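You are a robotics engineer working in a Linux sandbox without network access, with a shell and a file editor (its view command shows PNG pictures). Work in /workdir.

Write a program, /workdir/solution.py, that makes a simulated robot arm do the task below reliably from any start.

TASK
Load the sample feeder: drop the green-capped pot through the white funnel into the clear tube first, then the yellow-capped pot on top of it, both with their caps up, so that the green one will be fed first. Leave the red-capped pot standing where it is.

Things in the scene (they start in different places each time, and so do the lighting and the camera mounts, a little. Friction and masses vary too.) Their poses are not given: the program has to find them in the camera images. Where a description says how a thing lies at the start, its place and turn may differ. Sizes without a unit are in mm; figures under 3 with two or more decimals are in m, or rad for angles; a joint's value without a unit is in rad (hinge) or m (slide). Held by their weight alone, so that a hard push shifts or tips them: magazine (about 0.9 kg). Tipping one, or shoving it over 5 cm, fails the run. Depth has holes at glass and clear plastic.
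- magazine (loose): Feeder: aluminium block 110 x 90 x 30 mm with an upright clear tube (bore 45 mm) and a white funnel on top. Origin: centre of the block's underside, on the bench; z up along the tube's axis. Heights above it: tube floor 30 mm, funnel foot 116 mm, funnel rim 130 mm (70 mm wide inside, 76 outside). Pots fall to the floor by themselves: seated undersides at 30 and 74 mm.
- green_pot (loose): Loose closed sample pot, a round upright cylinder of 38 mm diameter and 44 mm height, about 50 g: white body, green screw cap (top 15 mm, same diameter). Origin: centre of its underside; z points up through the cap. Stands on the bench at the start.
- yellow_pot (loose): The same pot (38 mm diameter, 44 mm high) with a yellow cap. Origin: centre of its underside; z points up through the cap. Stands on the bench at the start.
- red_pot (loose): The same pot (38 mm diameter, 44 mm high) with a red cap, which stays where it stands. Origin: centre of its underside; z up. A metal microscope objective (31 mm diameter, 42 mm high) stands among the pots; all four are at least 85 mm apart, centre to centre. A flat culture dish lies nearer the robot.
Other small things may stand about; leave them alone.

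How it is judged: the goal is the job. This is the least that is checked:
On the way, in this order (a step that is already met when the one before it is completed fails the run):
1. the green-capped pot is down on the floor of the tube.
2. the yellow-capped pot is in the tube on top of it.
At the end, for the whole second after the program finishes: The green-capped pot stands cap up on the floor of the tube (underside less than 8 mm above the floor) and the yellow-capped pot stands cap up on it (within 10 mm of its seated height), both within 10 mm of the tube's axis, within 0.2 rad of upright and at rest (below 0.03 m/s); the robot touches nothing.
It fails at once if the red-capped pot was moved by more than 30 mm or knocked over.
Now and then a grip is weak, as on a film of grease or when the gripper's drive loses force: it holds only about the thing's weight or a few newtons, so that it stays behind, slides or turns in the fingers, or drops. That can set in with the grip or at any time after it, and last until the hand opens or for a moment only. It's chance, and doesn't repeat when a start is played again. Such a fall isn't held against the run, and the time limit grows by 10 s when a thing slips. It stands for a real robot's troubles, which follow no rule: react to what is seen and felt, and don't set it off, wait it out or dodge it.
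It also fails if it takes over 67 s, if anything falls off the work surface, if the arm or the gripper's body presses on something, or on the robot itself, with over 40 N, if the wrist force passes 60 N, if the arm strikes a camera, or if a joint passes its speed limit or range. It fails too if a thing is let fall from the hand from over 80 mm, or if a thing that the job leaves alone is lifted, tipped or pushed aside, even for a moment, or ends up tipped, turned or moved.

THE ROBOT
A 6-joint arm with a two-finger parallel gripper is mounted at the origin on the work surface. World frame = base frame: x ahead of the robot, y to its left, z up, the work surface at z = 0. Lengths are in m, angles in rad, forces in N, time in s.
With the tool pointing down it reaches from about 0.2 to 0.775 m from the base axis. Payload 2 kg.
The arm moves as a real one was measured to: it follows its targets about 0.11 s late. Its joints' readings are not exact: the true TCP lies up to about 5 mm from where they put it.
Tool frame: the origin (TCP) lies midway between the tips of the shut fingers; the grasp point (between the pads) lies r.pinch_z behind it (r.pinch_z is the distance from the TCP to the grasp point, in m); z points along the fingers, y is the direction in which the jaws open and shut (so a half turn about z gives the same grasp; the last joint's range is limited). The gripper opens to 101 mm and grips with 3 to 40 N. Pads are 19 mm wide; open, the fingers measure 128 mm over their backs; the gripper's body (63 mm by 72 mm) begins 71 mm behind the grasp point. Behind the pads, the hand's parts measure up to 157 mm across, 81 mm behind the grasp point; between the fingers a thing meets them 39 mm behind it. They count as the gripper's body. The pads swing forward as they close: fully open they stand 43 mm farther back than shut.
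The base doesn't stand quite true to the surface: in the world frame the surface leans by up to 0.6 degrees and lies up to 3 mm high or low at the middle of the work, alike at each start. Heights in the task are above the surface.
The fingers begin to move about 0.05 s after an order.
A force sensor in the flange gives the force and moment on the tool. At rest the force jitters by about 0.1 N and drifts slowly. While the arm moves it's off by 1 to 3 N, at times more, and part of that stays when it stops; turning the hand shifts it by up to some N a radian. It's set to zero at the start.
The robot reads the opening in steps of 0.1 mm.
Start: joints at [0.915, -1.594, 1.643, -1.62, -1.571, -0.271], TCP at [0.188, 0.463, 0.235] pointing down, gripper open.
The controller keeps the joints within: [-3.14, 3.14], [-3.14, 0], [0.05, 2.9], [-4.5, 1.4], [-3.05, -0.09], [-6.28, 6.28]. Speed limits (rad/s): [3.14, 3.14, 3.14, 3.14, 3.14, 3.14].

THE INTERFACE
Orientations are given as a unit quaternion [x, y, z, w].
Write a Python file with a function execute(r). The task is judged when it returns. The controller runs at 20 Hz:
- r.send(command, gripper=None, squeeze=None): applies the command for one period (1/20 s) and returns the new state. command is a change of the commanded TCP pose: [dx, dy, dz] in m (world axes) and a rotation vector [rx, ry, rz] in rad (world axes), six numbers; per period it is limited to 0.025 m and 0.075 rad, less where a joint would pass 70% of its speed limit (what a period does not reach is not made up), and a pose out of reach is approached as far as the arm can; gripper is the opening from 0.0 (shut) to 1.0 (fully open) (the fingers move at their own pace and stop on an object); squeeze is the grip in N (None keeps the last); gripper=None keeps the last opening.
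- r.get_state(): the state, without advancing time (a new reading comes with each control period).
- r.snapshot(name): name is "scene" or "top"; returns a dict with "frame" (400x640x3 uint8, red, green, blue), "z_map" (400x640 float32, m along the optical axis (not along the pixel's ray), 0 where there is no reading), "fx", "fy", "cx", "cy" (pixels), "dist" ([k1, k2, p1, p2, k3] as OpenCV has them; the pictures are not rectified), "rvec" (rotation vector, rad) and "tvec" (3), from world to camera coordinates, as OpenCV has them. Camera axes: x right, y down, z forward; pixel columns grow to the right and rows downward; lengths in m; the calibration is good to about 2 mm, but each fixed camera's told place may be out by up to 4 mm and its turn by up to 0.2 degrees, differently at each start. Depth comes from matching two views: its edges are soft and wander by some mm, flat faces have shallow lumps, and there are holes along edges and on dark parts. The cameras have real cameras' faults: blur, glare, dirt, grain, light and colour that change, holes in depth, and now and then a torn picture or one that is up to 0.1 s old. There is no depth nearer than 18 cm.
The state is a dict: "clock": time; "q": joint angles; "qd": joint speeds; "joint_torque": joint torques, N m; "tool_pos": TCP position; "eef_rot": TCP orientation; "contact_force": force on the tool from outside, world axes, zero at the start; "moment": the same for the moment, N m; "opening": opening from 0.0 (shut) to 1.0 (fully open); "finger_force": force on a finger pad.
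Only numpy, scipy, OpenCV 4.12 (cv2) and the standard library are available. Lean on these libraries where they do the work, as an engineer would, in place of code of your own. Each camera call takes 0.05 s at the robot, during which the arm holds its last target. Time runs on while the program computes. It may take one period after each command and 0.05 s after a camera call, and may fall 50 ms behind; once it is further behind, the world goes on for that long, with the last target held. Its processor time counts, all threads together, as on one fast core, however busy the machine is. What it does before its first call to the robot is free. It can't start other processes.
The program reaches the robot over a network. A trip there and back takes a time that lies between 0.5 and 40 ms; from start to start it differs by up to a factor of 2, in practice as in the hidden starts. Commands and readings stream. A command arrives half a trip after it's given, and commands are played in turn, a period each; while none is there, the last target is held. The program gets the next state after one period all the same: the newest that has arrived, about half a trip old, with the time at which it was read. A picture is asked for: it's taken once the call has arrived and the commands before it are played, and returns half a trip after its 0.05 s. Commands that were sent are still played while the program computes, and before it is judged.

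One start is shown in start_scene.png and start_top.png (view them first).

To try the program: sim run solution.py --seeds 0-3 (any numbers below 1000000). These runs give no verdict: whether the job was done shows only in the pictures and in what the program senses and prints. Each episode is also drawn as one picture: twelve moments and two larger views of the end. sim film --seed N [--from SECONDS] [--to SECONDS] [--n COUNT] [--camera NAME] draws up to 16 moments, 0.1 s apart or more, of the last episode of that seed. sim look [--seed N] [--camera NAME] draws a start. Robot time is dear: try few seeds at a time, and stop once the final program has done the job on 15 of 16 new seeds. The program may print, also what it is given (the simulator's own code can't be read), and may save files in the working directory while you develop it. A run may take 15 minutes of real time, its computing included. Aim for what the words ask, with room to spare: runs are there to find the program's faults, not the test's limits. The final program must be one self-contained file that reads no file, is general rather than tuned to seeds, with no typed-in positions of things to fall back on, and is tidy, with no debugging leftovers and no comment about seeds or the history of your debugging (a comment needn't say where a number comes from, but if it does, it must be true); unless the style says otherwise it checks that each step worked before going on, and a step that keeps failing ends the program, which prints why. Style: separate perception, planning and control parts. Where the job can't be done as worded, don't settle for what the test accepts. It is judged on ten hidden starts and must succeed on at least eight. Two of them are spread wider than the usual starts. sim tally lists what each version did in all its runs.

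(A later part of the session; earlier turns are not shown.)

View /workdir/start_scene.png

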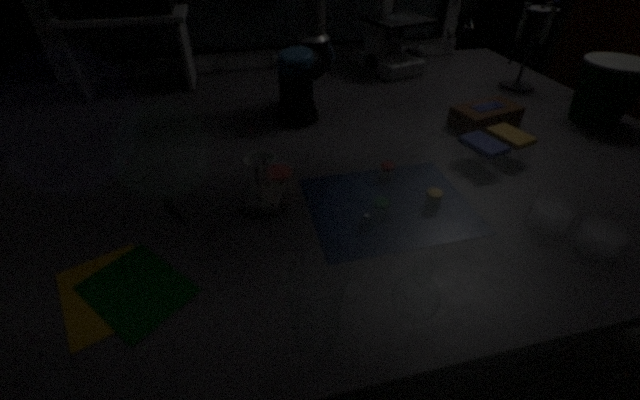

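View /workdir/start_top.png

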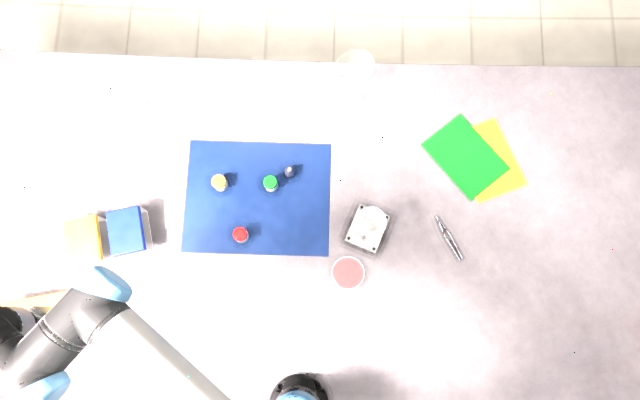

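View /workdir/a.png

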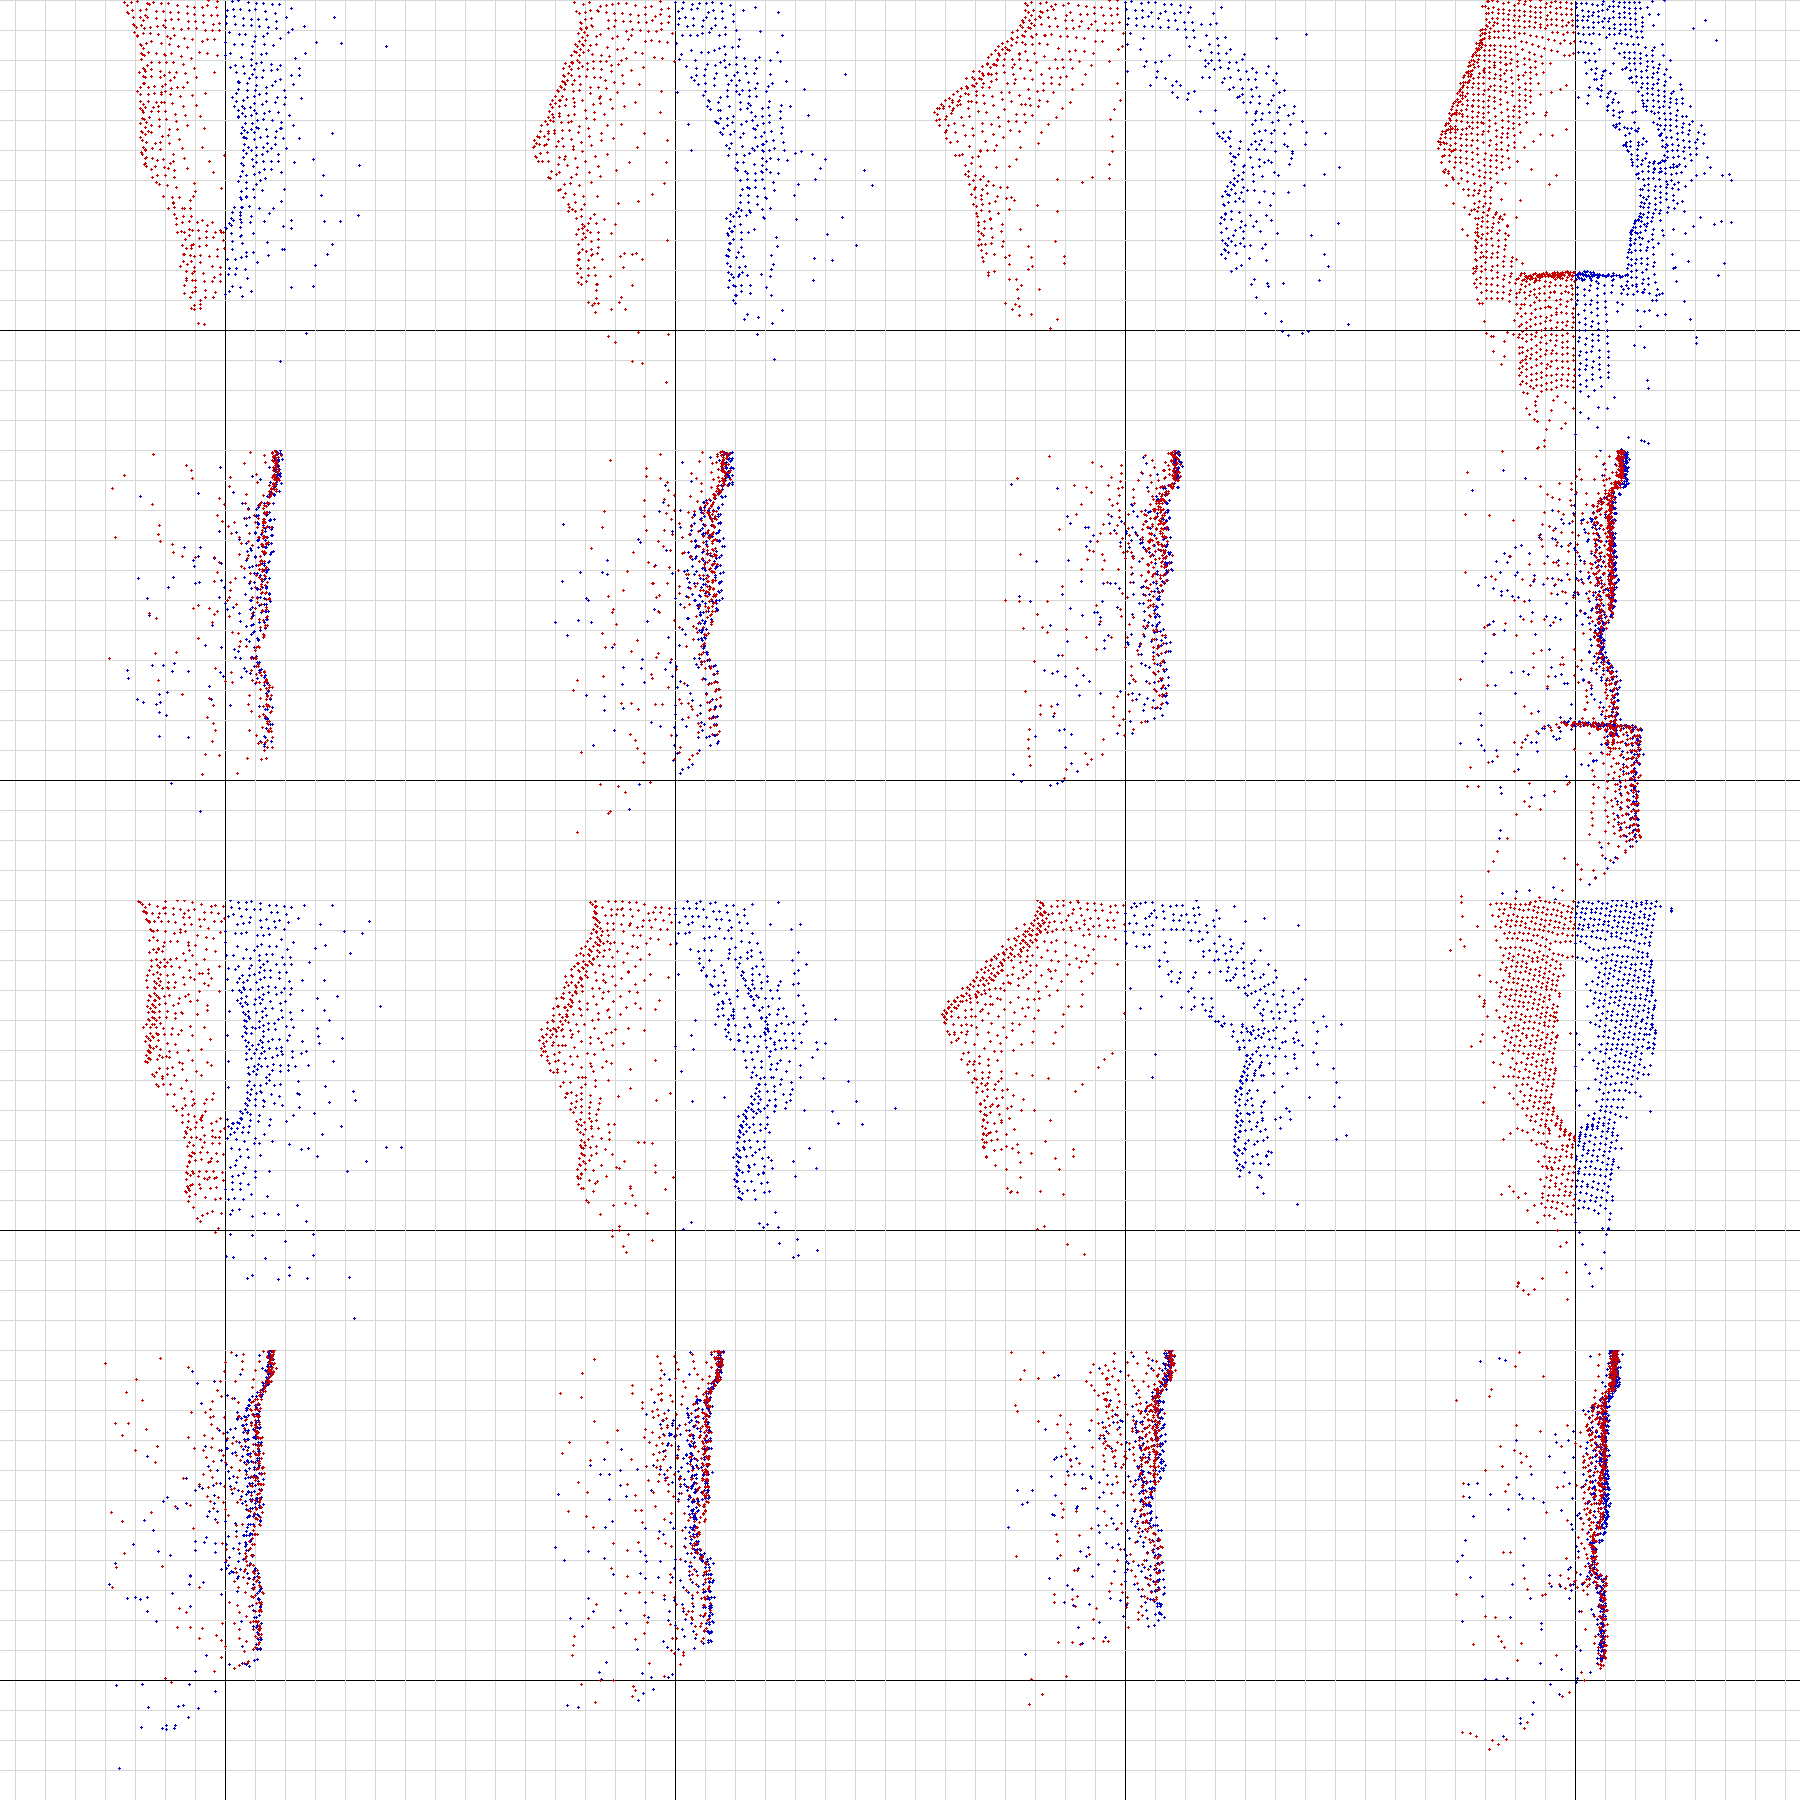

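```bash
cd /workdir; cat > solution.py <<'E'
"""Load the sample feeder: the green-capped pot first, then the yellow-capped one on top.

A pot has 3.5 mm of play in the tube, less than the errors of the arm and the cameras, so all
fine moves are relative: fingers, pot and funnel are measured by the same (scene) camera, and the
height of the grip is found by touch. A pot is let go only once it hangs in the bore.

Positions are in the bench frame (x, y about as in the world, z the height over the bench).
A hand pose is [x, y, z, yaw, tilt]; the tilt is about the jaw axis, 0 pointing down.
Parts: perception (Camera, find_*, fit_*), planning (Clearance, plan_*), control (Arm, Loader).
"""
from dataclasses import dataclass

import cv2
import numpy as np
from scipy import ndimage, optimize, spatial
from scipy.spatial.transform import Rotation

UP = np.array([0.0, 0.0, 1.0])

POT_RADIUS, POT_HEIGHT, CAP_HEIGHT = 0.019, 0.044, 0.015
FUNNEL_FOOT = np.array([0.024, 0.116])      # radius and height, in the middle of the wall
FUNNEL_RIM = np.array([0.0365, 0.130])
SEATS = {"green": 0.030, "yellow": 0.074}   # seated undersides, in the order of loading
CAP_HUES = {"green": (85, 178), "yellow": (32, 75)}

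FULL_OPENING, PAD_HALF_WIDTH = 0.101, 0.0095
APPROACH_OPENING, RELEASE_OPENING = 0.066, 0.047
SQUEEZE = 15.0
GRIP_DEPTH = 0.017          # TCP below the top of the cap: the pads then cover about 12 mm of it
TURN_GRIP_DEPTH = 0.012     # TCP beyond the centre of a pot that is to be turned over
TRAVEL_HEIGHT = 0.170       # TCP of the empty hand, above the funnel
HOVER_HEIGHT = 0.155        # underside of the pot over the funnel
RELEASE_HEIGHT = 0.104      # underside in the bore, 74 mm over the tube's floor
HIGHEST_RELEASE = 0.108
LOWEST_TCP_AT_FUNNEL = 0.128
ATTEMPTS = 5


class Setback(Exception):
    """A step did not work; the pot has to be found and tried again."""


class GiveUp(Exception):
    """The job cannot be finished."""


def unit(heading):
    return np.array([np.cos(heading), np.sin(heading), 0.0])


def flat_distance(points, centre):
    return np.hypot(points[..., 0] - centre[0], points[..., 1] - centre[1])


def hand_rotation(yaw, tilt):
    return Rotation.from_euler("ZYX", [yaw, tilt, np.pi])


# ---------------------------------------------------------------------------- perception

@dataclass
class Pot:
    centre: np.ndarray
    axis: np.ndarray        # through the cap

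    @property
    def upright(self):
        return self.axis[2] > 0.9

    @property
    def lying(self):
        return abs(self.axis[2]) < 0.5

    @property
    def underside(self):
        return self.centre[2] - (POT_RADIUS if self.lying else POT_HEIGHT / 2)

    def distance(self, points):
        """Signed distance of points from the pot's surface."""
        offset = points - self.centre
        along = offset @ self.axis
        side = np.linalg.norm(offset - along[:, None] * self.axis, axis=1) - POT_RADIUS
        end = np.abs(along) - POT_HEIGHT / 2
        outside = np.hypot(np.maximum(side, 0), np.maximum(end, 0))
        return outside + np.minimum(np.maximum(side, end), 0)

    def short_of_cap(self, points):
        along = (points - self.centre) @ self.axis
        return np.maximum(POT_HEIGHT / 2 - CAP_HEIGHT - along, 0)


@dataclass
class View:
    """Several pictures of one camera, merged."""
    camera: "Camera"
    depth: np.ndarray       # 0 where there is no reading
    grid: np.ndarray        # a point for each pixel
    rgb: np.ndarray

    @property
    def valid(self):
        return self.depth > 0

    def near(self, centre, radius, low, high):
        """Mask of the pixels whose points lie in an upright cylinder."""
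        height = self.grid[..., 2]
        return (self.valid & (height > low) & (height < high)
                & (flat_distance(self.grid, centre) < radius))

    def colourfulness(self, colour):
        """Saturation of the pixels that have the cap's hue, with the bench taken as grey."""
        bench = self.rgb[self.valid & (np.abs(self.grid[..., 2]) < 0.005) & in_reach(self.grid)]
        grey = np.maximum(np.median(bench[::7], axis=0), 1)
        balanced = cv2.cvtColor(self.rgb / grey, cv2.COLOR_RGB2HSV)
        # Balancing tints burnt-out pixels, so the colour has to show without it too.
        saturation = np.minimum(balanced[..., 1], cv2.cvtColor(self.rgb, cv2.COLOR_RGB2HSV)[..., 1])
        low, high = CAP_HUES[colour]
        return saturation * ((balanced[..., 0] > low) & (balanced[..., 0] < high))


class Camera:
    """A fixed camera, levelled on the bench that it sees."""

    def __init__(self, robot, name):
        self.robot, self.name = robot, name
        shots = self._shoot(4)
        shot = shots[0]
        self.matrix = np.array([[shot["fx"], 0, shot["cx"]], [0, shot["fy"], shot["cy"]], [0, 0, 1]])
        self.dist = shot["dist"]
        rows, cols = shot["z_map"].shape
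        pixels = np.dstack(np.meshgrid(np.arange(cols), np.arange(rows))).astype(np.float32)
        ideal = cv2.undistortPoints(pixels.reshape(-1, 1, 2), self.matrix, self.dist)
        rays = np.dstack([ideal.reshape(rows, cols, 2), np.ones((rows, cols))])
        to_camera = cv2.Rodrigues(np.asarray(shot["rvec"], float))[0]
        self.origin, self.rays = -to_camera.T @ np.ravel(shot["tvec"]), rays @ to_camera

        world = self._merge(shots)
        self.level, self.bench_z = fit_bench(world.grid[world.valid])
        self.origin = self.level @ self.origin - self.bench_z * UP
        self.rays = (self.rays @ self.level.T).astype(np.float32)
        self.rotation = to_camera @ self.level.T

    def _shoot(self, count):
        return [self.robot.snapshot(self.name) for _ in range(count)]

    def _merge(self, shots):
        stack = np.sort([shot["z_map"] for shot in shots], axis=0)[::-1]
        readings = np.count_nonzero(stack, axis=0)[None]
        middle = np.concatenate([np.maximum(readings - 1, 0) // 2, readings // 2])
        depth = np.take_along_axis(stack, middle, axis=0).mean(axis=0)
        rgb = np.mean([shot["frame"] for shot in shots], axis=0, dtype=np.float32)
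        grid = self.origin.astype(np.float32) + self.rays * depth[..., None]
        return View(self, depth, grid, cv2.GaussianBlur(rgb, (3, 3), 0.6))

    def look(self, count=4):
        return self._merge(self._shoot(count))

    def project(self, points):
        """Pixel indices (rows, columns) of points, and their depths."""
        local = (points - self.origin) @ self.rotation.T
        pixels = cv2.projectPoints(local, np.zeros(3), np.zeros(3), self.matrix, self.dist)[0]
        last = np.array(self.rays.shape[1::-1]) - 1
        cols, rows = np.clip(np.rint(pixels.reshape(-1, 2)), 0, last).astype(int).T
        return (rows, cols), local[:, 2]

    def heading_from(self, point):
        return np.arctan2(self.origin[1] - point[1], self.origin[0] - point[0])

    def to_world(self, point):
        return self.level.T @ (point + self.bench_z * UP)

    def to_bench(self, point):
        return self.level @ point - self.bench_z * UP


def in_reach(points):
    radius = flat_distance(points, (0, 0))
    return (radius > 0.2) & (radius < 0.82) & (points[..., 0] > 0.1)


def fit_bench(points):
    """The rotation that levels the bench, and the bench's height after it."""
    points = points[in_reach(points) & (np.abs(points[:, 2]) < 0.025)][::5]
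    if len(points) < 500:
        raise GiveUp("a camera does not see the bench")
    basis = np.c_[points[:, :2], np.ones(len(points))]
    keep = np.ones(len(points), bool)
    for _ in range(4):
        plane = np.linalg.lstsq(basis[keep], points[keep, 2], rcond=None)[0]
        error = points[:, 2] - basis @ plane
        keep = np.abs(error) < 2.5 * error[keep].std()
    return Rotation.from_rotvec([-plane[1], plane[0], 0]).as_matrix(), plane[2]


def robust_fit(residual, start, scale=0.001):
    return optimize.least_squares(residual, start, loss="cauchy", f_scale=0.002, x_scale=scale,
                                  ftol=1e-4, max_nfev=40).x


def peaks(points, weights, kernel, count):
    """Places where a round kernel (a function of radius) best matches points seen from above."""
    cell = 0.004
    edges = np.arange(-0.85, 0.85, cell)
    image = np.histogram2d(points[:, 0], points[:, 1], [edges, edges], weights=weights)[0]
    steps = np.arange(-16, 17) * cell
    score = cv2.filter2D(image, -1, kernel(np.hypot(*np.meshgrid(steps, steps))).astype(float))
    found = np.argwhere((score == ndimage.maximum_filter(score, 9)) & (score > 1))
    best = np.argsort(-score[tuple(found.T)])[:count]
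    return edges[found[best]] + cell / 2


def fit_funnel(view, guess):
    """The funnel's axis (x, y) near a guess, or None if it is not seen there."""
    points = view.grid[view.near(guess, 0.052, 0.110, 0.138)]
    if len(points) < 100:
        return None
    wall = FUNNEL_RIM - FUNNEL_FOOT

    def residual(p):
        section = np.c_[flat_distance(points, p), points[:, 2] - p[2]] - FUNNEL_FOOT
        share = np.clip(section @ wall / (wall @ wall), 0, 1)
        return np.linalg.norm(section - share[:, None] * wall, axis=1)

    fit = robust_fit(residual, np.r_[guess[:2], 0.0])
    return fit[:2] if np.mean(residual(fit) < 0.004) > 0.6 and abs(fit[2]) < 0.006 else None


def find_funnel(view):
    points = view.grid[view.near((0, 0), 0.82, 0.110, 0.138) & in_reach(view.grid)]
    for guess in peaks(points, None, lambda r: np.where((r > 0.02) & (r < 0.042), 1, -1), 3):
        funnel = fit_funnel(view, guess)
        if funnel is not None:
            return funnel
    return None


def fit_pot(points, guess, on_cap=None, turn_about=None):
    """Fit a pot to points. It may turn about one axis; on_cap marks points of the cap's colour."""
    cap = points[:0] if on_cap is None else points[on_cap]

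    def pose(p):
        axis = guess.axis
        if turn_about is not None:
            axis = axis * np.cos(p[3]) + np.cross(turn_about, axis) * np.sin(p[3])
        return Pot(p[:3], axis)

    def residual(p):
        pot = pose(p)
        return np.r_[pot.distance(points), pot.short_of_cap(cap)]

    size = 3 if turn_about is None else 4
    scale = np.array([0.001, 0.001, 0.001, 0.05])[:size]
    return pose(robust_fit(residual, np.r_[guess.centre, 0.0][:size], scale))


def is_supported(pot, points):
    """Whether the points around a fitted pot lie on its surface, and there are enough of them."""
    distance = np.abs(pot.distance(points))
    close = np.count_nonzero(distance < 0.003)
    return close > 70 and close > 0.6 * np.count_nonzero(distance < 0.012)


def find_pot(views, colour):
    """The pot with this cap anywhere on the bench: upright, lying or upside down; or None."""
    masks = [view.near((0, 0), 0.82, 0.008, 0.085) & in_reach(view.grid) for view in views]
    points = np.vstack([view.grid[mask] for view, mask in zip(views, masks)])
    tint = np.hstack([view.colourfulness(colour)[mask] for view, mask in zip(views, masks)])
    for place in peaks(points, np.maximum(tint - 0.1, 0),
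                       lambda r: np.where(r < 0.024, 1, -0.5 * (r < 0.05)), 3):
        local = flat_distance(points, place) < 0.05
        cloud = points[local]
        on_cap = tint[local] > max(0.6 * np.percentile(tint[local], 98), 0.12)
        if on_cap.sum() < 12:
            continue
        cap = np.median(cloud[on_cap], axis=0)
        fits = [fit_pot(cloud, Pot(cap - 0.020 * UP, UP), on_cap),
                fit_pot(cloud, Pot(np.r_[cloud[:, :2].mean(axis=0), cap[2] + 0.012], -UP), on_cap)]
        for axis in map(unit, np.arange(4) * np.pi / 2):
            guess = Pot(np.r_[cap[:2], POT_RADIUS] - 0.015 * axis, axis)
            fits.append(fit_pot(cloud, guess, on_cap, turn_about=UP))
        pot = max(fits, key=lambda fit: np.sum(np.exp(-(fit.distance(cloud) / 0.003) ** 2))
                  - 2 * np.sum(fit.short_of_cap(cloud[on_cap]) > 0.004))
        if is_supported(pot, cloud) and -0.006 < pot.underside < 0.036:
            return pot
    return None


def refit_standing_pot(view, pot):
    """An upright pot measured again where it stood, or None if it is not seen standing there."""
    top = pot.underside + POT_HEIGHT
    points = view.grid[view.near(pot.centre, 0.04, pot.underside + 0.008, top + 0.008)]
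    if len(points) < 70:
        return None
    fit = fit_pot(points, pot)
    same_height = abs(fit.centre[2] - pot.centre[2]) < 0.004
    return fit if same_height and is_supported(fit, points) else None


def fit_held_pot(view, hand):
    """The pot in the fingers, which may have slid or turned about the jaw axis; or None."""
    jaw = unit(hand[3] + np.pi / 2)
    down = hand_rotation(*hand[3:]).apply(UP)
    guess = Pot(hand[:3] + (POT_HEIGHT / 2 - GRIP_DEPTH) * down, -down)
    points = view.grid[view.near(guess.centre, 0.045, FUNNEL_RIM[1] + 0.007, hand[2] + 0.03)]
    below_fingers = points[:, 2] < hand[2] - 0.002
    points = points[below_fingers | (np.abs((points - hand[:3]) @ jaw) < 0.013)]
    if len(points) < 70:
        return None
    pot = fit_pot(points, guess, turn_about=jaw)
    if np.arccos(min(pot.axis[2], 1.0)) < 0.1:
        pot = fit_pot(points, Pot(pot.centre, UP))
    return pot if is_supported(pot, points) else None


def fingertip_error(view, hand):
    """Where the shut fingers, facing the camera, are seen (x, y) less where they should be."""
    front, side = unit(hand[3]), unit(hand[3] + np.pi / 2)
    points = view.grid[view.near(hand, 0.035, hand[2] + 0.012, hand[2] + 0.034)] - hand[:3]
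    if len(points) < 30:
        return None
    face = points[points @ front > np.percentile(points @ front, 85) - 0.006]
    left, right = np.percentile(face @ side, [3, 97])
    if len(face) < 20 or not 0.014 < right - left < 0.036:
        return None
    depth = np.percentile(face @ front, 65) - PAD_HALF_WIDTH
    return depth * front + np.mean(face @ side) * side


def is_seated(view, funnel, colour):
    """Whether the cap shows, through the tube or the funnel, where that of a seated pot would."""
    tint = view.colourfulness(colour)
    angles = np.linspace(0, 2 * np.pi, 16, endpoint=False)
    disc = np.array([radius * unit(angle) for radius in (0.005, 0.010, 0.015) for angle in angles])

    def cap_tint(underside):
        """Mean tint over the picture of a cap, for a pot with its underside at this height."""
        heights = underside + POT_HEIGHT - np.linspace(0, CAP_HEIGHT, 4)
        samples = np.vstack([disc + np.r_[funnel, height] for height in heights])
        return np.maximum(tint[view.camera.project(samples)[0]] - 0.1, 0).mean()

    shifts = np.arange(-0.045, 0.046, 0.003)
    tints = np.array([cap_tint(SEATS[colour] + shift) for shift in shifts])
    return tints.max() > 0.04 and abs(shifts[tints.argmax()]) < 0.010


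def tops_the_stack(view, funnel, colour):
    """Whether, seen from above, this cap is the top of the stack and at its seated height."""
    mask = view.near(funnel, 0.016, 0.02, 0.16)
    if mask.sum() < 15:
        return False
    height = np.median(view.grid[mask][:, 2]) - POT_HEIGHT
    return abs(height - SEATS[colour]) < 0.008 and np.median(view.colourfulness(colour)[mask]) > 0.12


def find_obstacles(top, scene):
    """Points that fill everything standing on the bench, glass included."""
    solid = top.near((0, 0), 1.0, 0.012, 0.20) & (flat_distance(top.grid, (0, 0)) > 0.12)
    solid = ndimage.binary_opening(solid, np.ones((2, 2)))
    tops = [top.grid[::2, ::2][solid[::2, ::2]]]
    # Glass leaves holes in depth; it is taken to be wherever neither camera can see through.
    rays = top.camera.rays[::2, ::2][ndimage.binary_opening(~top.valid, np.ones((3, 3)))[::2, ::2]]
    for height in np.arange(0.01, 0.15, 0.02) if len(rays) else ():
        points = top.camera.origin + rays * ((height - top.camera.origin[2]) / rays[:, 2:])
        pixels, depth = scene.camera.project(points)
        tops.append(points[scene.depth[pixels] < depth])
    tops = np.vstack(tops)
    filled = np.vstack([tops - drop * UP for drop in np.arange(0, 0.2, 0.015)])
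    return filled[filled[:, 2] > 0.005]


# ------------------------------------------------------------------------------ planning

def pad_setback(opening):
    """How far behind the TCP the fingertips stand: they swing on links about 55 mm long."""
    return 0.055 * (1 - np.sqrt(1 - (0.058 + opening / 0.110) ** 2))


def hand_spheres():
    """The hand as spheres (x, y, z, radius) in the tool frame, open and shut on a pot."""
    spheres = [(0, 0, -back, 0.045) for back in (0.125, 0.165, 0.205)]
    spheres += [(0, 0, -back, 0.062) for back in (0.27, 0.33)]
    for opening in (2 * POT_RADIUS, APPROACH_OPENING):
        half, tip = opening / 2, pad_setback(opening)
        for side in (-1, 1):
            spheres += [(0, side * (half + 0.006), -tip - back, 0.011) for back in (0.007, 0.02, 0.035)]
            spheres += [(0, side * (half + 0.014), -tip - 0.054, 0.016),
                        (0, side * (half / 2 + 0.016), -tip - 0.076, 0.018)]
    return np.array(spheres)


class Clearance:
    """Free room around the hand and the pot that it handles."""

    def __init__(self, obstacles, pot):
        self.points = obstacles[pot.distance(obstacles) > 0.010]
        self.tree = spatial.cKDTree(self.points)
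        self.spheres = hand_spheres()

    def of_hand(self, poses):
        angles = np.c_[poses[:, 3:], np.full(len(poses), np.pi)]
        turns = Rotation.from_euler("ZYX", angles).as_matrix()
        centres = poses[:, None, :3] + np.einsum("nij,sj->nsi", turns, self.spheres[:, :3])
        distance = self.tree.query(centres, distance_upper_bound=0.1)[0]
        return (distance - self.spheres[:, 3]).min(axis=1)

    def of_pot(self, centre):
        return self.tree.query(centre, distance_upper_bound=0.1)[0] - POT_RADIUS

    def highest_along(self, start, end, half_width):
        line = end[:2] - start[:2]
        offset = self.points[:, :2] - start[:2]
        share = np.clip(offset @ line / max(line @ line, 1e-9), 0, 1)
        under = np.linalg.norm(offset - share[:, None] * line, axis=1) < half_width
        return self.points[under, 2].max(initial=0.0)


def is_reachable(pose):
    """Whether the arm (UR5e dimensions) can put its wrist behind this pose without straining."""
    down = hand_rotation(*pose[3:]).apply(UP)
    wrist = pose[:3] - 0.333 * down
    radius = np.hypot(*wrist[:2])
    if radius < 0.25:
        return False
    outward = unit(np.arctan2(wrist[1], wrist[0]) - np.arcsin(0.133 / radius))
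    link = np.array([-down[2], down @ outward])
    forearm_end = np.array([wrist @ outward, wrist[2] - 0.163]) - 0.1 * link / np.linalg.norm(link)
    return 0.25 < np.linalg.norm(forearm_end) < 0.78 and forearm_end[0] > 0.15


def best_pose(poses, costs, clearance):
    """Index and merit of the reachable pose with the most room (up to enough) for its cost."""
    poses = np.array(poses)
    room = clearance.of_hand(poses)
    merit = np.minimum(room, 0.022) - np.asarray(costs)
    for index in np.argsort(-merit):
        if room[index] > 0.002 and is_reachable(poses[index]):
            return index, merit[index]
    return None, -np.inf


def plan_grip(pot, clearance, facing):
    """Hand pose for taking an upright pot by its cap, turned as little from `facing` as may be."""
    turns = np.radians(np.arange(-90, 90, 7.5))
    tcp = pot.centre + (POT_HEIGHT / 2 - GRIP_DEPTH) * UP
    poses = [np.r_[tcp, facing + turn, 0.0] for turn in turns]
    index, _ = best_pose(poses, 0.003 * np.abs(turns), clearance)
    if index is None:
        raise GiveUp("there is no room for the fingers around the pot")
    return poses[index]


def plan_quarter_turn(pot, clearance):
    """Hand poses to take a fallen pot and to set it down a quarter turn nearer to upright.

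    The hand leans one way to take it and the other way to set it down.
    """
    def holding(centre, yaw, tilt):
        return np.r_[centre + TURN_GRIP_DEPTH * hand_rotation(yaw, tilt).apply(UP), yaw, tilt]

    headings = np.radians(np.arange(-90, 90, 30))
    if pot.lying:
        heading = np.arctan2(pot.axis[1], pot.axis[0])
        yaw = (heading + np.pi / 2) % np.pi - np.pi / 2
        takes = [(yaw, np.sign(unit(yaw) @ pot.axis) * lean) for lean in np.radians([45, 30, 60])]
    else:
        takes = [(yaw, lean) for yaw in headings for lean in np.radians([45, -45])]
    poses = [holding(pot.centre, *take) for take in takes]
    index, _ = best_pose(poses, [0.01 * abs(abs(tilt) - np.pi / 4) for _, tilt in takes], clearance)
    if index is None:
        raise GiveUp("the fallen pot lies where the hand cannot get at it")
    take = poses[index]

    tilt = take[4] - np.sign(take[4]) * np.pi / 2
    height = POT_HEIGHT / 2 if pot.lying else POT_RADIUS
    shifts = [np.zeros(3)] + [step * unit(angle) for step in (0.05, 0.1, 0.15)
                              for angle in np.arange(8) * np.pi / 4]
    poses, costs = [], []
    for shift in shifts:
        centre = np.r_[pot.centre[:2], height] + shift
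        room = clearance.of_pot(centre)
        if room < 0.015 or not 0.35 < np.hypot(*centre[:2]) < 0.72:
            continue
        for turn in np.radians(np.arange(-150, 180, 30)):
            poses.append(holding(centre, take[3] + turn, tilt))
            costs.append(0.03 * np.linalg.norm(shift) + 0.002 * abs(turn) + max(0.04 - room, 0))
    index = best_pose(poses, costs, clearance)[0] if poses else None
    if index is None:
        raise GiveUp("there is no free place to stand the fallen pot")
    return take, poses[index]


def plan_carry(grip, funnel, clearance, facing):
    """Way from the grip to over the funnel: just above what is underneath, then up beside it."""
    below_tcp = POT_HEIGHT - GRIP_DEPTH
    hover = np.r_[funnel, HOVER_HEIGHT + below_tcp, facing, 0.0]
    span = flat_distance(grip, funnel)
    beside = funnel + (grip[:2] - funnel) * min(0.12 / span, 1.0)
    low = max(clearance.highest_along(grip, beside, 0.055) + 0.03 + below_tcp, grip[2] + 0.03)
    way = [np.r_[grip[:2], low, grip[3:]], np.r_[beside, low, grip[3:]]] if span > 0.12 else []
    return way + [np.r_[beside, hover[2], grip[3:]], hover]


# ------------------------------------------------------------------------------- control

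class Arm:
    """Smooth and force-guarded moves, in the bench frame as one camera sees it."""
    PERIOD = 0.05

    def __init__(self, robot, camera):
        self.robot, self.camera = robot, camera
        self.error = np.zeros(3)    # where the hand is seen, less where the joints put it
        self.holding = False
        self.state = robot.get_state()
        self._resume_from_reading(0.0)

    def _resume_from_reading(self, near_yaw):
        self.position = np.array(self.state["tool_pos"])
        self.rotation = Rotation.from_quat(self.state["eef_rot"])
        yaw, tilt, _ = self.rotation.as_euler("ZYX")
        self.angles = np.array([near_yaw + (yaw - near_yaw + np.pi) % (2 * np.pi) - np.pi, tilt])

    @property
    def target(self):
        return np.r_[self.camera.to_bench(self.position) + self.error, self.angles]

    @property
    def reading(self):
        return self.camera.to_bench(self.state["tool_pos"]) + self.error

    @property
    def opening(self):
        return self.state["opening"] * FULL_OPENING

    def _step(self, pose, opening=None):
        position, rotation = self.camera.to_world(pose[:3] - self.error), hand_rotation(*pose[3:])
        change = np.r_[position - self.position, (rotation * self.rotation.inv()).as_rotvec()]
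        gripper = None if opening is None else opening / FULL_OPENING
        self.state = self.robot.send(change, gripper=gripper, squeeze=SQUEEZE)
        self.position, self.rotation, self.angles = position, rotation, np.array(pose[3:])
        if self.holding and self.opening < 1.5 * POT_RADIUS:
            self.holding = False
            raise Setback("the pot slipped out of the fingers")

    def wait(self, periods):
        for _ in range(periods):
            self._step(self.target)

    def settle(self):
        self.wait(3)
        for _ in range(10):
            if np.abs(self.state["qd"]).max() < 0.015:
                break
            self.wait(1)

    def glide(self, pose, speed=0.45, opening=None):
        start = self.target
        distance, turn = np.linalg.norm(pose[:3] - start[:3]), np.linalg.norm(pose[3:] - start[3:])
        duration = max(np.pi / 2 * max(distance / speed, turn / 1.3), np.sqrt(3 * distance))
        count = int(duration / self.PERIOD) + 1
        for share in 0.5 - 0.5 * np.cos(np.pi * np.arange(1, count + 1) / count):
            self._step(start + share * (pose - start), opening)

    def move(self, pose, speed=0.45, opening=None):
        """Go to a pose and stop there, making up once for what the controller cut short."""
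        for _ in range(2):
            self.glide(pose, speed, opening)
            self.settle()
            turn = (Rotation.from_quat(self.state["eef_rot"]) * self.rotation.inv()).magnitude()
            if np.linalg.norm(self.reading - pose[:3]) < 0.002 and turn < 0.02:
                return
            self._resume_from_reading(pose[3])
        raise Setback("the arm did not get to its target")

    def at_height(self, height):
        pose = self.target
        pose[2] = height
        return pose

    def lower(self, height, speed, limit):
        """Go down to a height, unless pushed back first: then return (force, height of contact)."""
        forces = []
        for _ in range(3):
            self.wait(1)
            forces.append(self.state["contact_force"])
        base = np.mean(forces, axis=0)
        for _ in range(int((self.target[2] - height) / (speed * self.PERIOD)) + 5):
            self._step(self.at_height(max(self.target[2] - speed * self.PERIOD, height)))
            force = self.state["contact_force"] - base
            if force[2] > limit:
                contact = self.reading[2]
                self._step(self.at_height(contact + 0.0005))
                return force, contact
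        return None

    def open(self, opening):
        self.holding = False
        for _ in range(25):
            self._step(self.target, opening)
            if abs(self.opening - opening) < 0.002:
                return
        raise GiveUp("the fingers do not open")

    def grip(self):
        """Shut on a pot; open and shut again if the grip feels weak."""
        for _ in range(3):
            for _ in range(20):
                before = self.opening
                self._step(self.target, 0.0)
                if abs(self.opening - before) < 0.0003 and self.opening < 0.046:
                    break
            self.wait(2)
            on_pot = abs(self.opening - 2 * POT_RADIUS) < 0.004
            if on_pot and self.state["finger_force"] > 0.5 * SQUEEZE:
                self.holding = True
                return
            self.open(RELEASE_OPENING + 0.008)
            if not on_pot:
                raise Setback("the fingers did not shut on the pot")
            print("the grip feels weak: gripping again")
        raise Setback("the grip stays weak")


class Loader:
    """The steps of the job, each one checked."""

    def __init__(self, robot):
        self.top, self.scene = Camera(robot, "top"), Camera(robot, "scene")
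        self.arm = Arm(robot, self.scene)
        self.home = self.arm.target
        self.funnel = self.obstacles = self.grip = None
        self.pots = {}

    def run(self):
        for _ in range(3):
            self.survey(SEATS)
            missing = [colour for colour, pot in self.pots.items() if pot is None]
            if not missing:
                break
        else:
            raise GiveUp(f"the {missing[0]} pot is not to be seen")
        for colour in SEATS:
            self.load(colour)
            print(f"the {colour} pot is seated ({self.arm.state['clock']:.1f} s)")

    def survey(self, colours):
        """With the arm out of the way, find the funnel, the pots and what is in the way."""
        for _ in range(3):
            top, scene = self.top.look(), self.scene.look()
            from_above = find_funnel(top)
            self.funnel = None if from_above is None else fit_funnel(scene, from_above)
            if self.funnel is not None:
                break
        else:
            raise GiveUp("the funnel is not to be seen")
        shift = np.r_[self.funnel - from_above, 0.0]
        self.top.origin += shift
        top.grid += shift
        self.obstacles = find_obstacles(top, scene)
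        self.pots.update({colour: find_pot([top, scene], colour) for colour in colours})
        return top, scene

    def load(self, colour):
        for _ in range(ATTEMPTS):
            try:
                pot = self.pots[colour]
                if pot.upright:
                    self.pick(colour)
                    self.insert()
                    if is_seated(self.scene.look(), self.funnel, colour):
                        return
                    raise Setback("it is not seen on its seat")
                self.turn_over(colour)
            except Setback as setback:
                print(f"{colour} pot: {setback}")
                self.back_off()
            if self.find_again(colour):
                return
        raise GiveUp(f"the {colour} pot could not be loaded in {ATTEMPTS} attempts")

    def travel(self, pose, opening):
        """Take the empty hand to a pose from above."""
        arm = self.arm
        if flat_distance(arm.target, pose) > 0.02:
            if arm.target[2] < TRAVEL_HEIGHT:
                arm.glide(arm.at_height(TRAVEL_HEIGHT))
            arm.glide(np.r_[pose[:2], max(TRAVEL_HEIGHT, pose[2]), pose[3:]], opening=opening)
        arm.move(pose, opening=opening)

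    def pick(self, colour):
        """Measure the hand against the pot, take the pot by its cap and bring it over the funnel."""
        arm, pot = self.arm, self.pots[colour]
        top = pot.underside + POT_HEIGHT
        facing = self.scene.heading_from(pot.centre)
        self.travel(np.r_[pot.centre[:2], top + 0.04, facing, 0.0], opening=0.0)
        for _ in range(20):
            if arm.opening < 0.001:
                break
            arm.wait(1)
        view = self.scene.look()
        error = fingertip_error(view, arm.target)
        if error is not None:
            arm.error += error
        pot = self.pots[colour] = refit_standing_pot(view, pot) or pot

        clearance = Clearance(self.obstacles, pot)
        self.grip = grip = plan_grip(pot, clearance, facing)
        top = grip[2] + GRIP_DEPTH
        arm.move(np.r_[grip[:2], top + 0.011, grip[3:]])
        contact = arm.lower(top - 0.012, speed=0.012, limit=2.5)
        if contact is None:
            raise Setback("the fingers did not feel the cap")
        arm.error[2] += top - contact[1]

        arm.glide(arm.at_height(top + 0.008))
        arm.open(APPROACH_OPENING)
        if arm.lower(grip[2], speed=0.05, limit=6.0):
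            raise Setback("the fingers met something on the way down")
        arm.grip()
        way = plan_carry(grip, self.funnel, clearance, self.scene.heading_from(self.funnel))
        for pose in way[:-1]:
            arm.glide(pose, speed=0.3)
        arm.move(way[-1], speed=0.3)

    def align(self):
        """Centre the held pot, upright, over the funnel; return how far it hangs below the TCP."""
        arm = self.arm
        for _ in range(4):
            view, hand = self.scene.look(), arm.target
            arm.wait(1)
            pot, funnel = fit_held_pot(view, hand), fit_funnel(view, self.funnel)
            if pot is None or funnel is None:
                continue
            self.funnel = funnel
            lean = np.arctan2(pot.axis @ unit(hand[3]), pot.axis[2])
            if abs(hand[4] - lean) > 0.5:
                raise Setback("the pot has turned too far in the fingers")
            righting = Rotation.from_rotvec(-lean * unit(hand[3] + np.pi / 2))
            tcp = np.r_[funnel, HOVER_HEIGHT + POT_HEIGHT / 2] + righting.apply(hand[:3] - pot.centre)
            arm.move(np.r_[tcp, hand[3], hand[4] - lean])
            if flat_distance(tcp, hand) < 0.003 and lean == 0:
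                return tcp[2] - HOVER_HEIGHT
        raise Setback("the pot could not be centred over the funnel")

    def insert(self):
        """Lower the pot into the bore, giving way to the funnel if it touches, and let go."""
        arm = self.arm
        hang = self.align()
        release = max(RELEASE_HEIGHT + hang, LOWEST_TCP_AT_FUNNEL)
        if release - hang > HIGHEST_RELEASE:
            raise Setback("the pot sits too deep in the fingers")
        arm.glide(arm.at_height(FUNNEL_RIM[1] + 0.004 + hang))
        for _ in range(4):
            contact = arm.lower(release, speed=0.025, limit=4.0)
            if contact is None or contact[1] - hang < HIGHEST_RELEASE:
                break
            print("the pot touched the funnel: giving way")
            force, height = contact
            aside = 0.002 * force[:2] / max(np.linalg.norm(force[:2]), 1.0)
            arm.glide(arm.at_height(height + 0.004) + np.r_[aside, 0, 0, 0])
        else:
            raise Setback("the pot does not go into the bore")
        arm.open(RELEASE_OPENING)
        arm.wait(4)
        arm.move(np.r_[arm.target[:2], TRAVEL_HEIGHT + 0.02, arm.target[3], 0.0])

    def set_down(self, pose):
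        """Bring the held pot across at its present height, lower it onto the bench and let go."""
        arm = self.arm
        arm.glide(np.r_[pose[:2], arm.target[2], pose[3:]], speed=0.3)
        arm.move(arm.at_height(pose[2] + 0.014), speed=0.3)
        arm.lower(pose[2] - 0.006, speed=0.02, limit=3.0)
        arm.open(APPROACH_OPENING)

    def turn_over(self, colour):
        """Turn a fallen pot a quarter turn towards upright."""
        arm, pot = self.arm, self.pots[colour]
        print(f"the {colour} pot is {'on its side' if pot.lying else 'upside down'}: turning it")
        clearance = Clearance(self.obstacles, pot)
        take, self.grip = plan_quarter_turn(pot, clearance)
        self.travel(take + np.r_[0.035 * UP, 0, 0], APPROACH_OPENING)
        if arm.lower(take[2], speed=0.05, limit=6.0):
            raise Setback("the fingers met something on the way down")
        arm.grip()
        arm.glide(arm.at_height(clearance.highest_along(take, self.grip, 0.11) + 0.05), speed=0.3)
        self.set_down(self.grip)
        centre = self.grip[:3] - TURN_GRIP_DEPTH * hand_rotation(*self.grip[3:]).apply(UP)
        self.obstacles = clearance.points
        if pot.lying:
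            self.pots[colour] = Pot(centre, UP)
        self.back_off()

    def back_off(self):
        """Put back a pot that is still held, and raise the hand, pointing down, out of the way."""
        arm = self.arm
        try:
            if arm.holding:
                arm.glide(arm.at_height(HOVER_HEIGHT + POT_HEIGHT), speed=0.3)
                self.set_down(self.grip)
        except Setback as setback:
            print(f"while putting it back: {setback}")
        arm.glide(arm.at_height(max(arm.target[2], TRAVEL_HEIGHT - 0.03)))
        arm.glide(np.r_[arm.target[:2], max(arm.target[2], TRAVEL_HEIGHT), arm.target[3], 0.0])

    def find_again(self, colour):
        """Find a pot that has left the hand; return True if it is seated in the tube."""
        last = self.pots[colour]
        if last.upright:
            self.pots[colour] = refit_standing_pot(self.scene.look(), last)
            if self.pots[colour]:
                return False
        self.travel(self.home, APPROACH_OPENING)
        waiting = [other for other in SEATS if SEATS[other] >= SEATS[colour]]
        known, last = dict(self.pots), None
        for _ in range(5):
            top, scene = self.survey(waiting)
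            pot = self.pots[colour]
            self.pots.update({other: self.pots[other] or known[other] for other in waiting[1:]})
            if pot is None:
                if tops_the_stack(top, self.funnel, colour) or is_seated(scene, self.funnel, colour):
                    return True
            elif not pot.lying or (last and flat_distance(pot.centre, last.centre) < 0.003):
                return False
            last = pot
        raise GiveUp(f"the {colour} pot is neither seated in the tube nor at rest on the bench")


def execute(r):
    try:
        Loader(r).run()
        print("done: both pots are in the feeder")
    except (GiveUp, Setback) as reason:
        print(f"stopped: {reason}")
E
cat > t1.py <<'E'
import solution as S, pickle, numpy as np, time, glob
np.set_printoptions(precision=1,suppress=True)
class Fake:
    def __init__(s,d): s.d=d; s.i=0
    def snapshot(s,n): s.i+=1; return s.d[n][s.i%len(s.d[n])]
    def get_state(s): return s.d['state']
ld=lambda f:pickle.load(open(f,'rb'))
if __name__=='__main__':
  for f in sorted(glob.glob('data/g*.pkl')):
    t=time.process_time(); L=S.Loader(Fake(ld(f))); t1=time.process_time(); top,sc=L.survey(S.SEATS); print(f,t1-t,time.process_time()-t1,L.funnel*1e3,len(L.obstacles))
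    for c,p in L.pots.items():
        q=S.refit_standing_pot(sc,p); cl=S.Clearance(L.obstacles,q); fa=L.scene.heading_from(p.centre); g=S.plan_grip(q,cl,fa)
        pts=np.vstack([v.grid[v.near(p.centre,.05,.008,.085)] for v in (top,sc)]); d=abs(p.distance(pts))
        print('  ',c,p.centre*1e3,p.axis,(q.centre-p.centre)*1e3,(d<.003).sum(),round((d<.003).sum()/(d<.012).sum(),2),round(np.degrees(g[3]-fa)),cl.of_hand(g[None])*1e3,S.plan_carry(g,L.funnel,cl,0)[0][2],S.is_seated(sc,L.funnel,c),S.tops_the_stack(top,L.funnel,c))
  for e in ('e578','e606'):
    F=Fake(ld(f'data/{e}_start.pkl')); L=S.Loader(F); L.survey(S.SEATS); print(L.funnel*1e3)
    for t in ('shut','over','over2','over3','out','end'):
        F.d=ld(f'data/{e}_{t}.pkl'); v=L.scene.look(); h=np.r_[L.scene.to_bench(F.d['state']['tool_pos']),0,0]
        p=S.fit_held_pot(v,h); fe=S.fingertip_error(v,h); fu=S.fit_funnel(v,L.funnel)
        print(t,None if fe is None else fe*1e3,p and ((p.centre-h[:3])*1e3,p.axis*100),fu if fu is None else (fu-L.funnel)*1e3,S.is_seated(v,L.funnel,'green'),t=='end' and S.tops_the_stack(L.top.look(),L.funnel,'green'))
E
python3 t1.py
```

```text
data/g00.pkl 0.405686518 0.6565126920000002 [ 444.6 -184.5] 33707
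   green [546.5 -36.9  22.6] [0. 0. 1.] [-0.6 -0.2 -0.4] 413 0.81 0 [71.8] 0.06916840744018554 False False
   yellow [533.2 174.5  21.5] [0. 0. 1.] [-0.5 -0.1 -0.1] 430 0.84 30 [22.4] 0.1048827953338623 False False
data/g01.pkl 0.24565144000000005 0.6191264429999999 [ 603.6 -246.2] 34081
   green [496.7 279.2  21.2] [0. 0. 1.] [-0.8 -0.6  0.8] 424 0.85 38 [21.6] 0.10659571361541748 False False
   yellow [577.6 105.3  22. ] [0. 0. 1.] [-0.7 -0.6 -0. ] 427 0.82 30 [23.3] 0.07003791999816894 False False
data/g02.pkl 0.2723646689999999 0.7198819089999997 [ 533.  -221.5] 35648
   green [673.4  73.1  21.2] [0. 0. 1.] [-0.7 -0.4  0.3] 504 0.84 0 [31.7] 0.06998558712005615 False False
   yellow [618.4 336.   21.6] [0. 0. 1.] [-1.5 -1.3  0.1] 482 0.85 82 [21.9] 0.073587495803833 False False
data/g03.pkl 0.2115918539999999 0.6177805250000006 [581.6 -55.8] 29930
   green [377.1 191.8  20.6] [0. 0. 1.] [-0.8 -1.   0.4] 344 0.82 0 [inf] 0.09803553295135498 False False
   yellow [604.5  95.   21.8] [0. 0. 1.] [-0.6 -0.6  0.2] 478 0.85 0 [26.] 0.07005937767028808 False False
data/g04.pkl 0.20740412099999972 0.6878629160000003 [ 543.3 -162.4] 33148
   green [645.  206.9  21.8] [0. 0. 1.] [-0.5  0.   0.6] 475 0.83 0 [56.7] 0.1056842393875122 False False
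   yellow [478.9 230.4  21. ] [0. 0. 1.] [-1.  -0.7  0.8] 373 0.79 53 [22.6] 0.07848067951202392 False False
data/g05.pkl 0.21918756500000036 0.7309041839999999 [ 553.5 -101.3] 31452
   green [601.1 224.3  20.9] [0. 0. 1.] [-0.9 -0.4  0.2] 428 0.8 7 [21.6] 0.09843881797790527 False False
   yellow [519.  160.9  22.1] [0. 0. 1.] [-0.4  0.1 -0.5] 412 0.81 0 [46.5] 0.09815700721740722 False False
[581.4 -55.8]
shut [ 4.8 -4.   0. ] None [ 0.2 -0.1] False False
over None (array([ 1.6, -1. , -3.8]), array([  0.,   0., 100.])) [ 0.3 -0.4] False False
over2 None (array([ 1.5, -1.8, -3. ]), array([  0.,   0., 100.])) [ 1.4 -0.6] False False
over3 None (array([ 1.5, -1.6, -3.2]), array([  0.,   0., 100.])) [ 1.3 -0.5] False False
out None None [ 0.1 -0.4] True False
end None None [0.2 0. ] True True
[ 603.6 -246.2]
shut [ 2.  -2.4  0. ] None [0.1 0.2] False False
over [-0.1  1.2  0. ] (array([-8.7,  0. ,  6.7]), array([  0.,   0., 100.])) [ 0.1 -0. ] False False
over2 [0.3 0.9 0. ] (array([-8.3,  0.2,  6.4]), array([  0.,   0., 100.])) [0.2 0.1] False False
over3 [0.3 0.7 0. ] (array([-8.4,  0. ,  6.7]), array([  0.,   0., 100.])) [0.4 0.3] False False
out None None [0.2 0.3] False False
end None None [0.1 0.1] False False
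```

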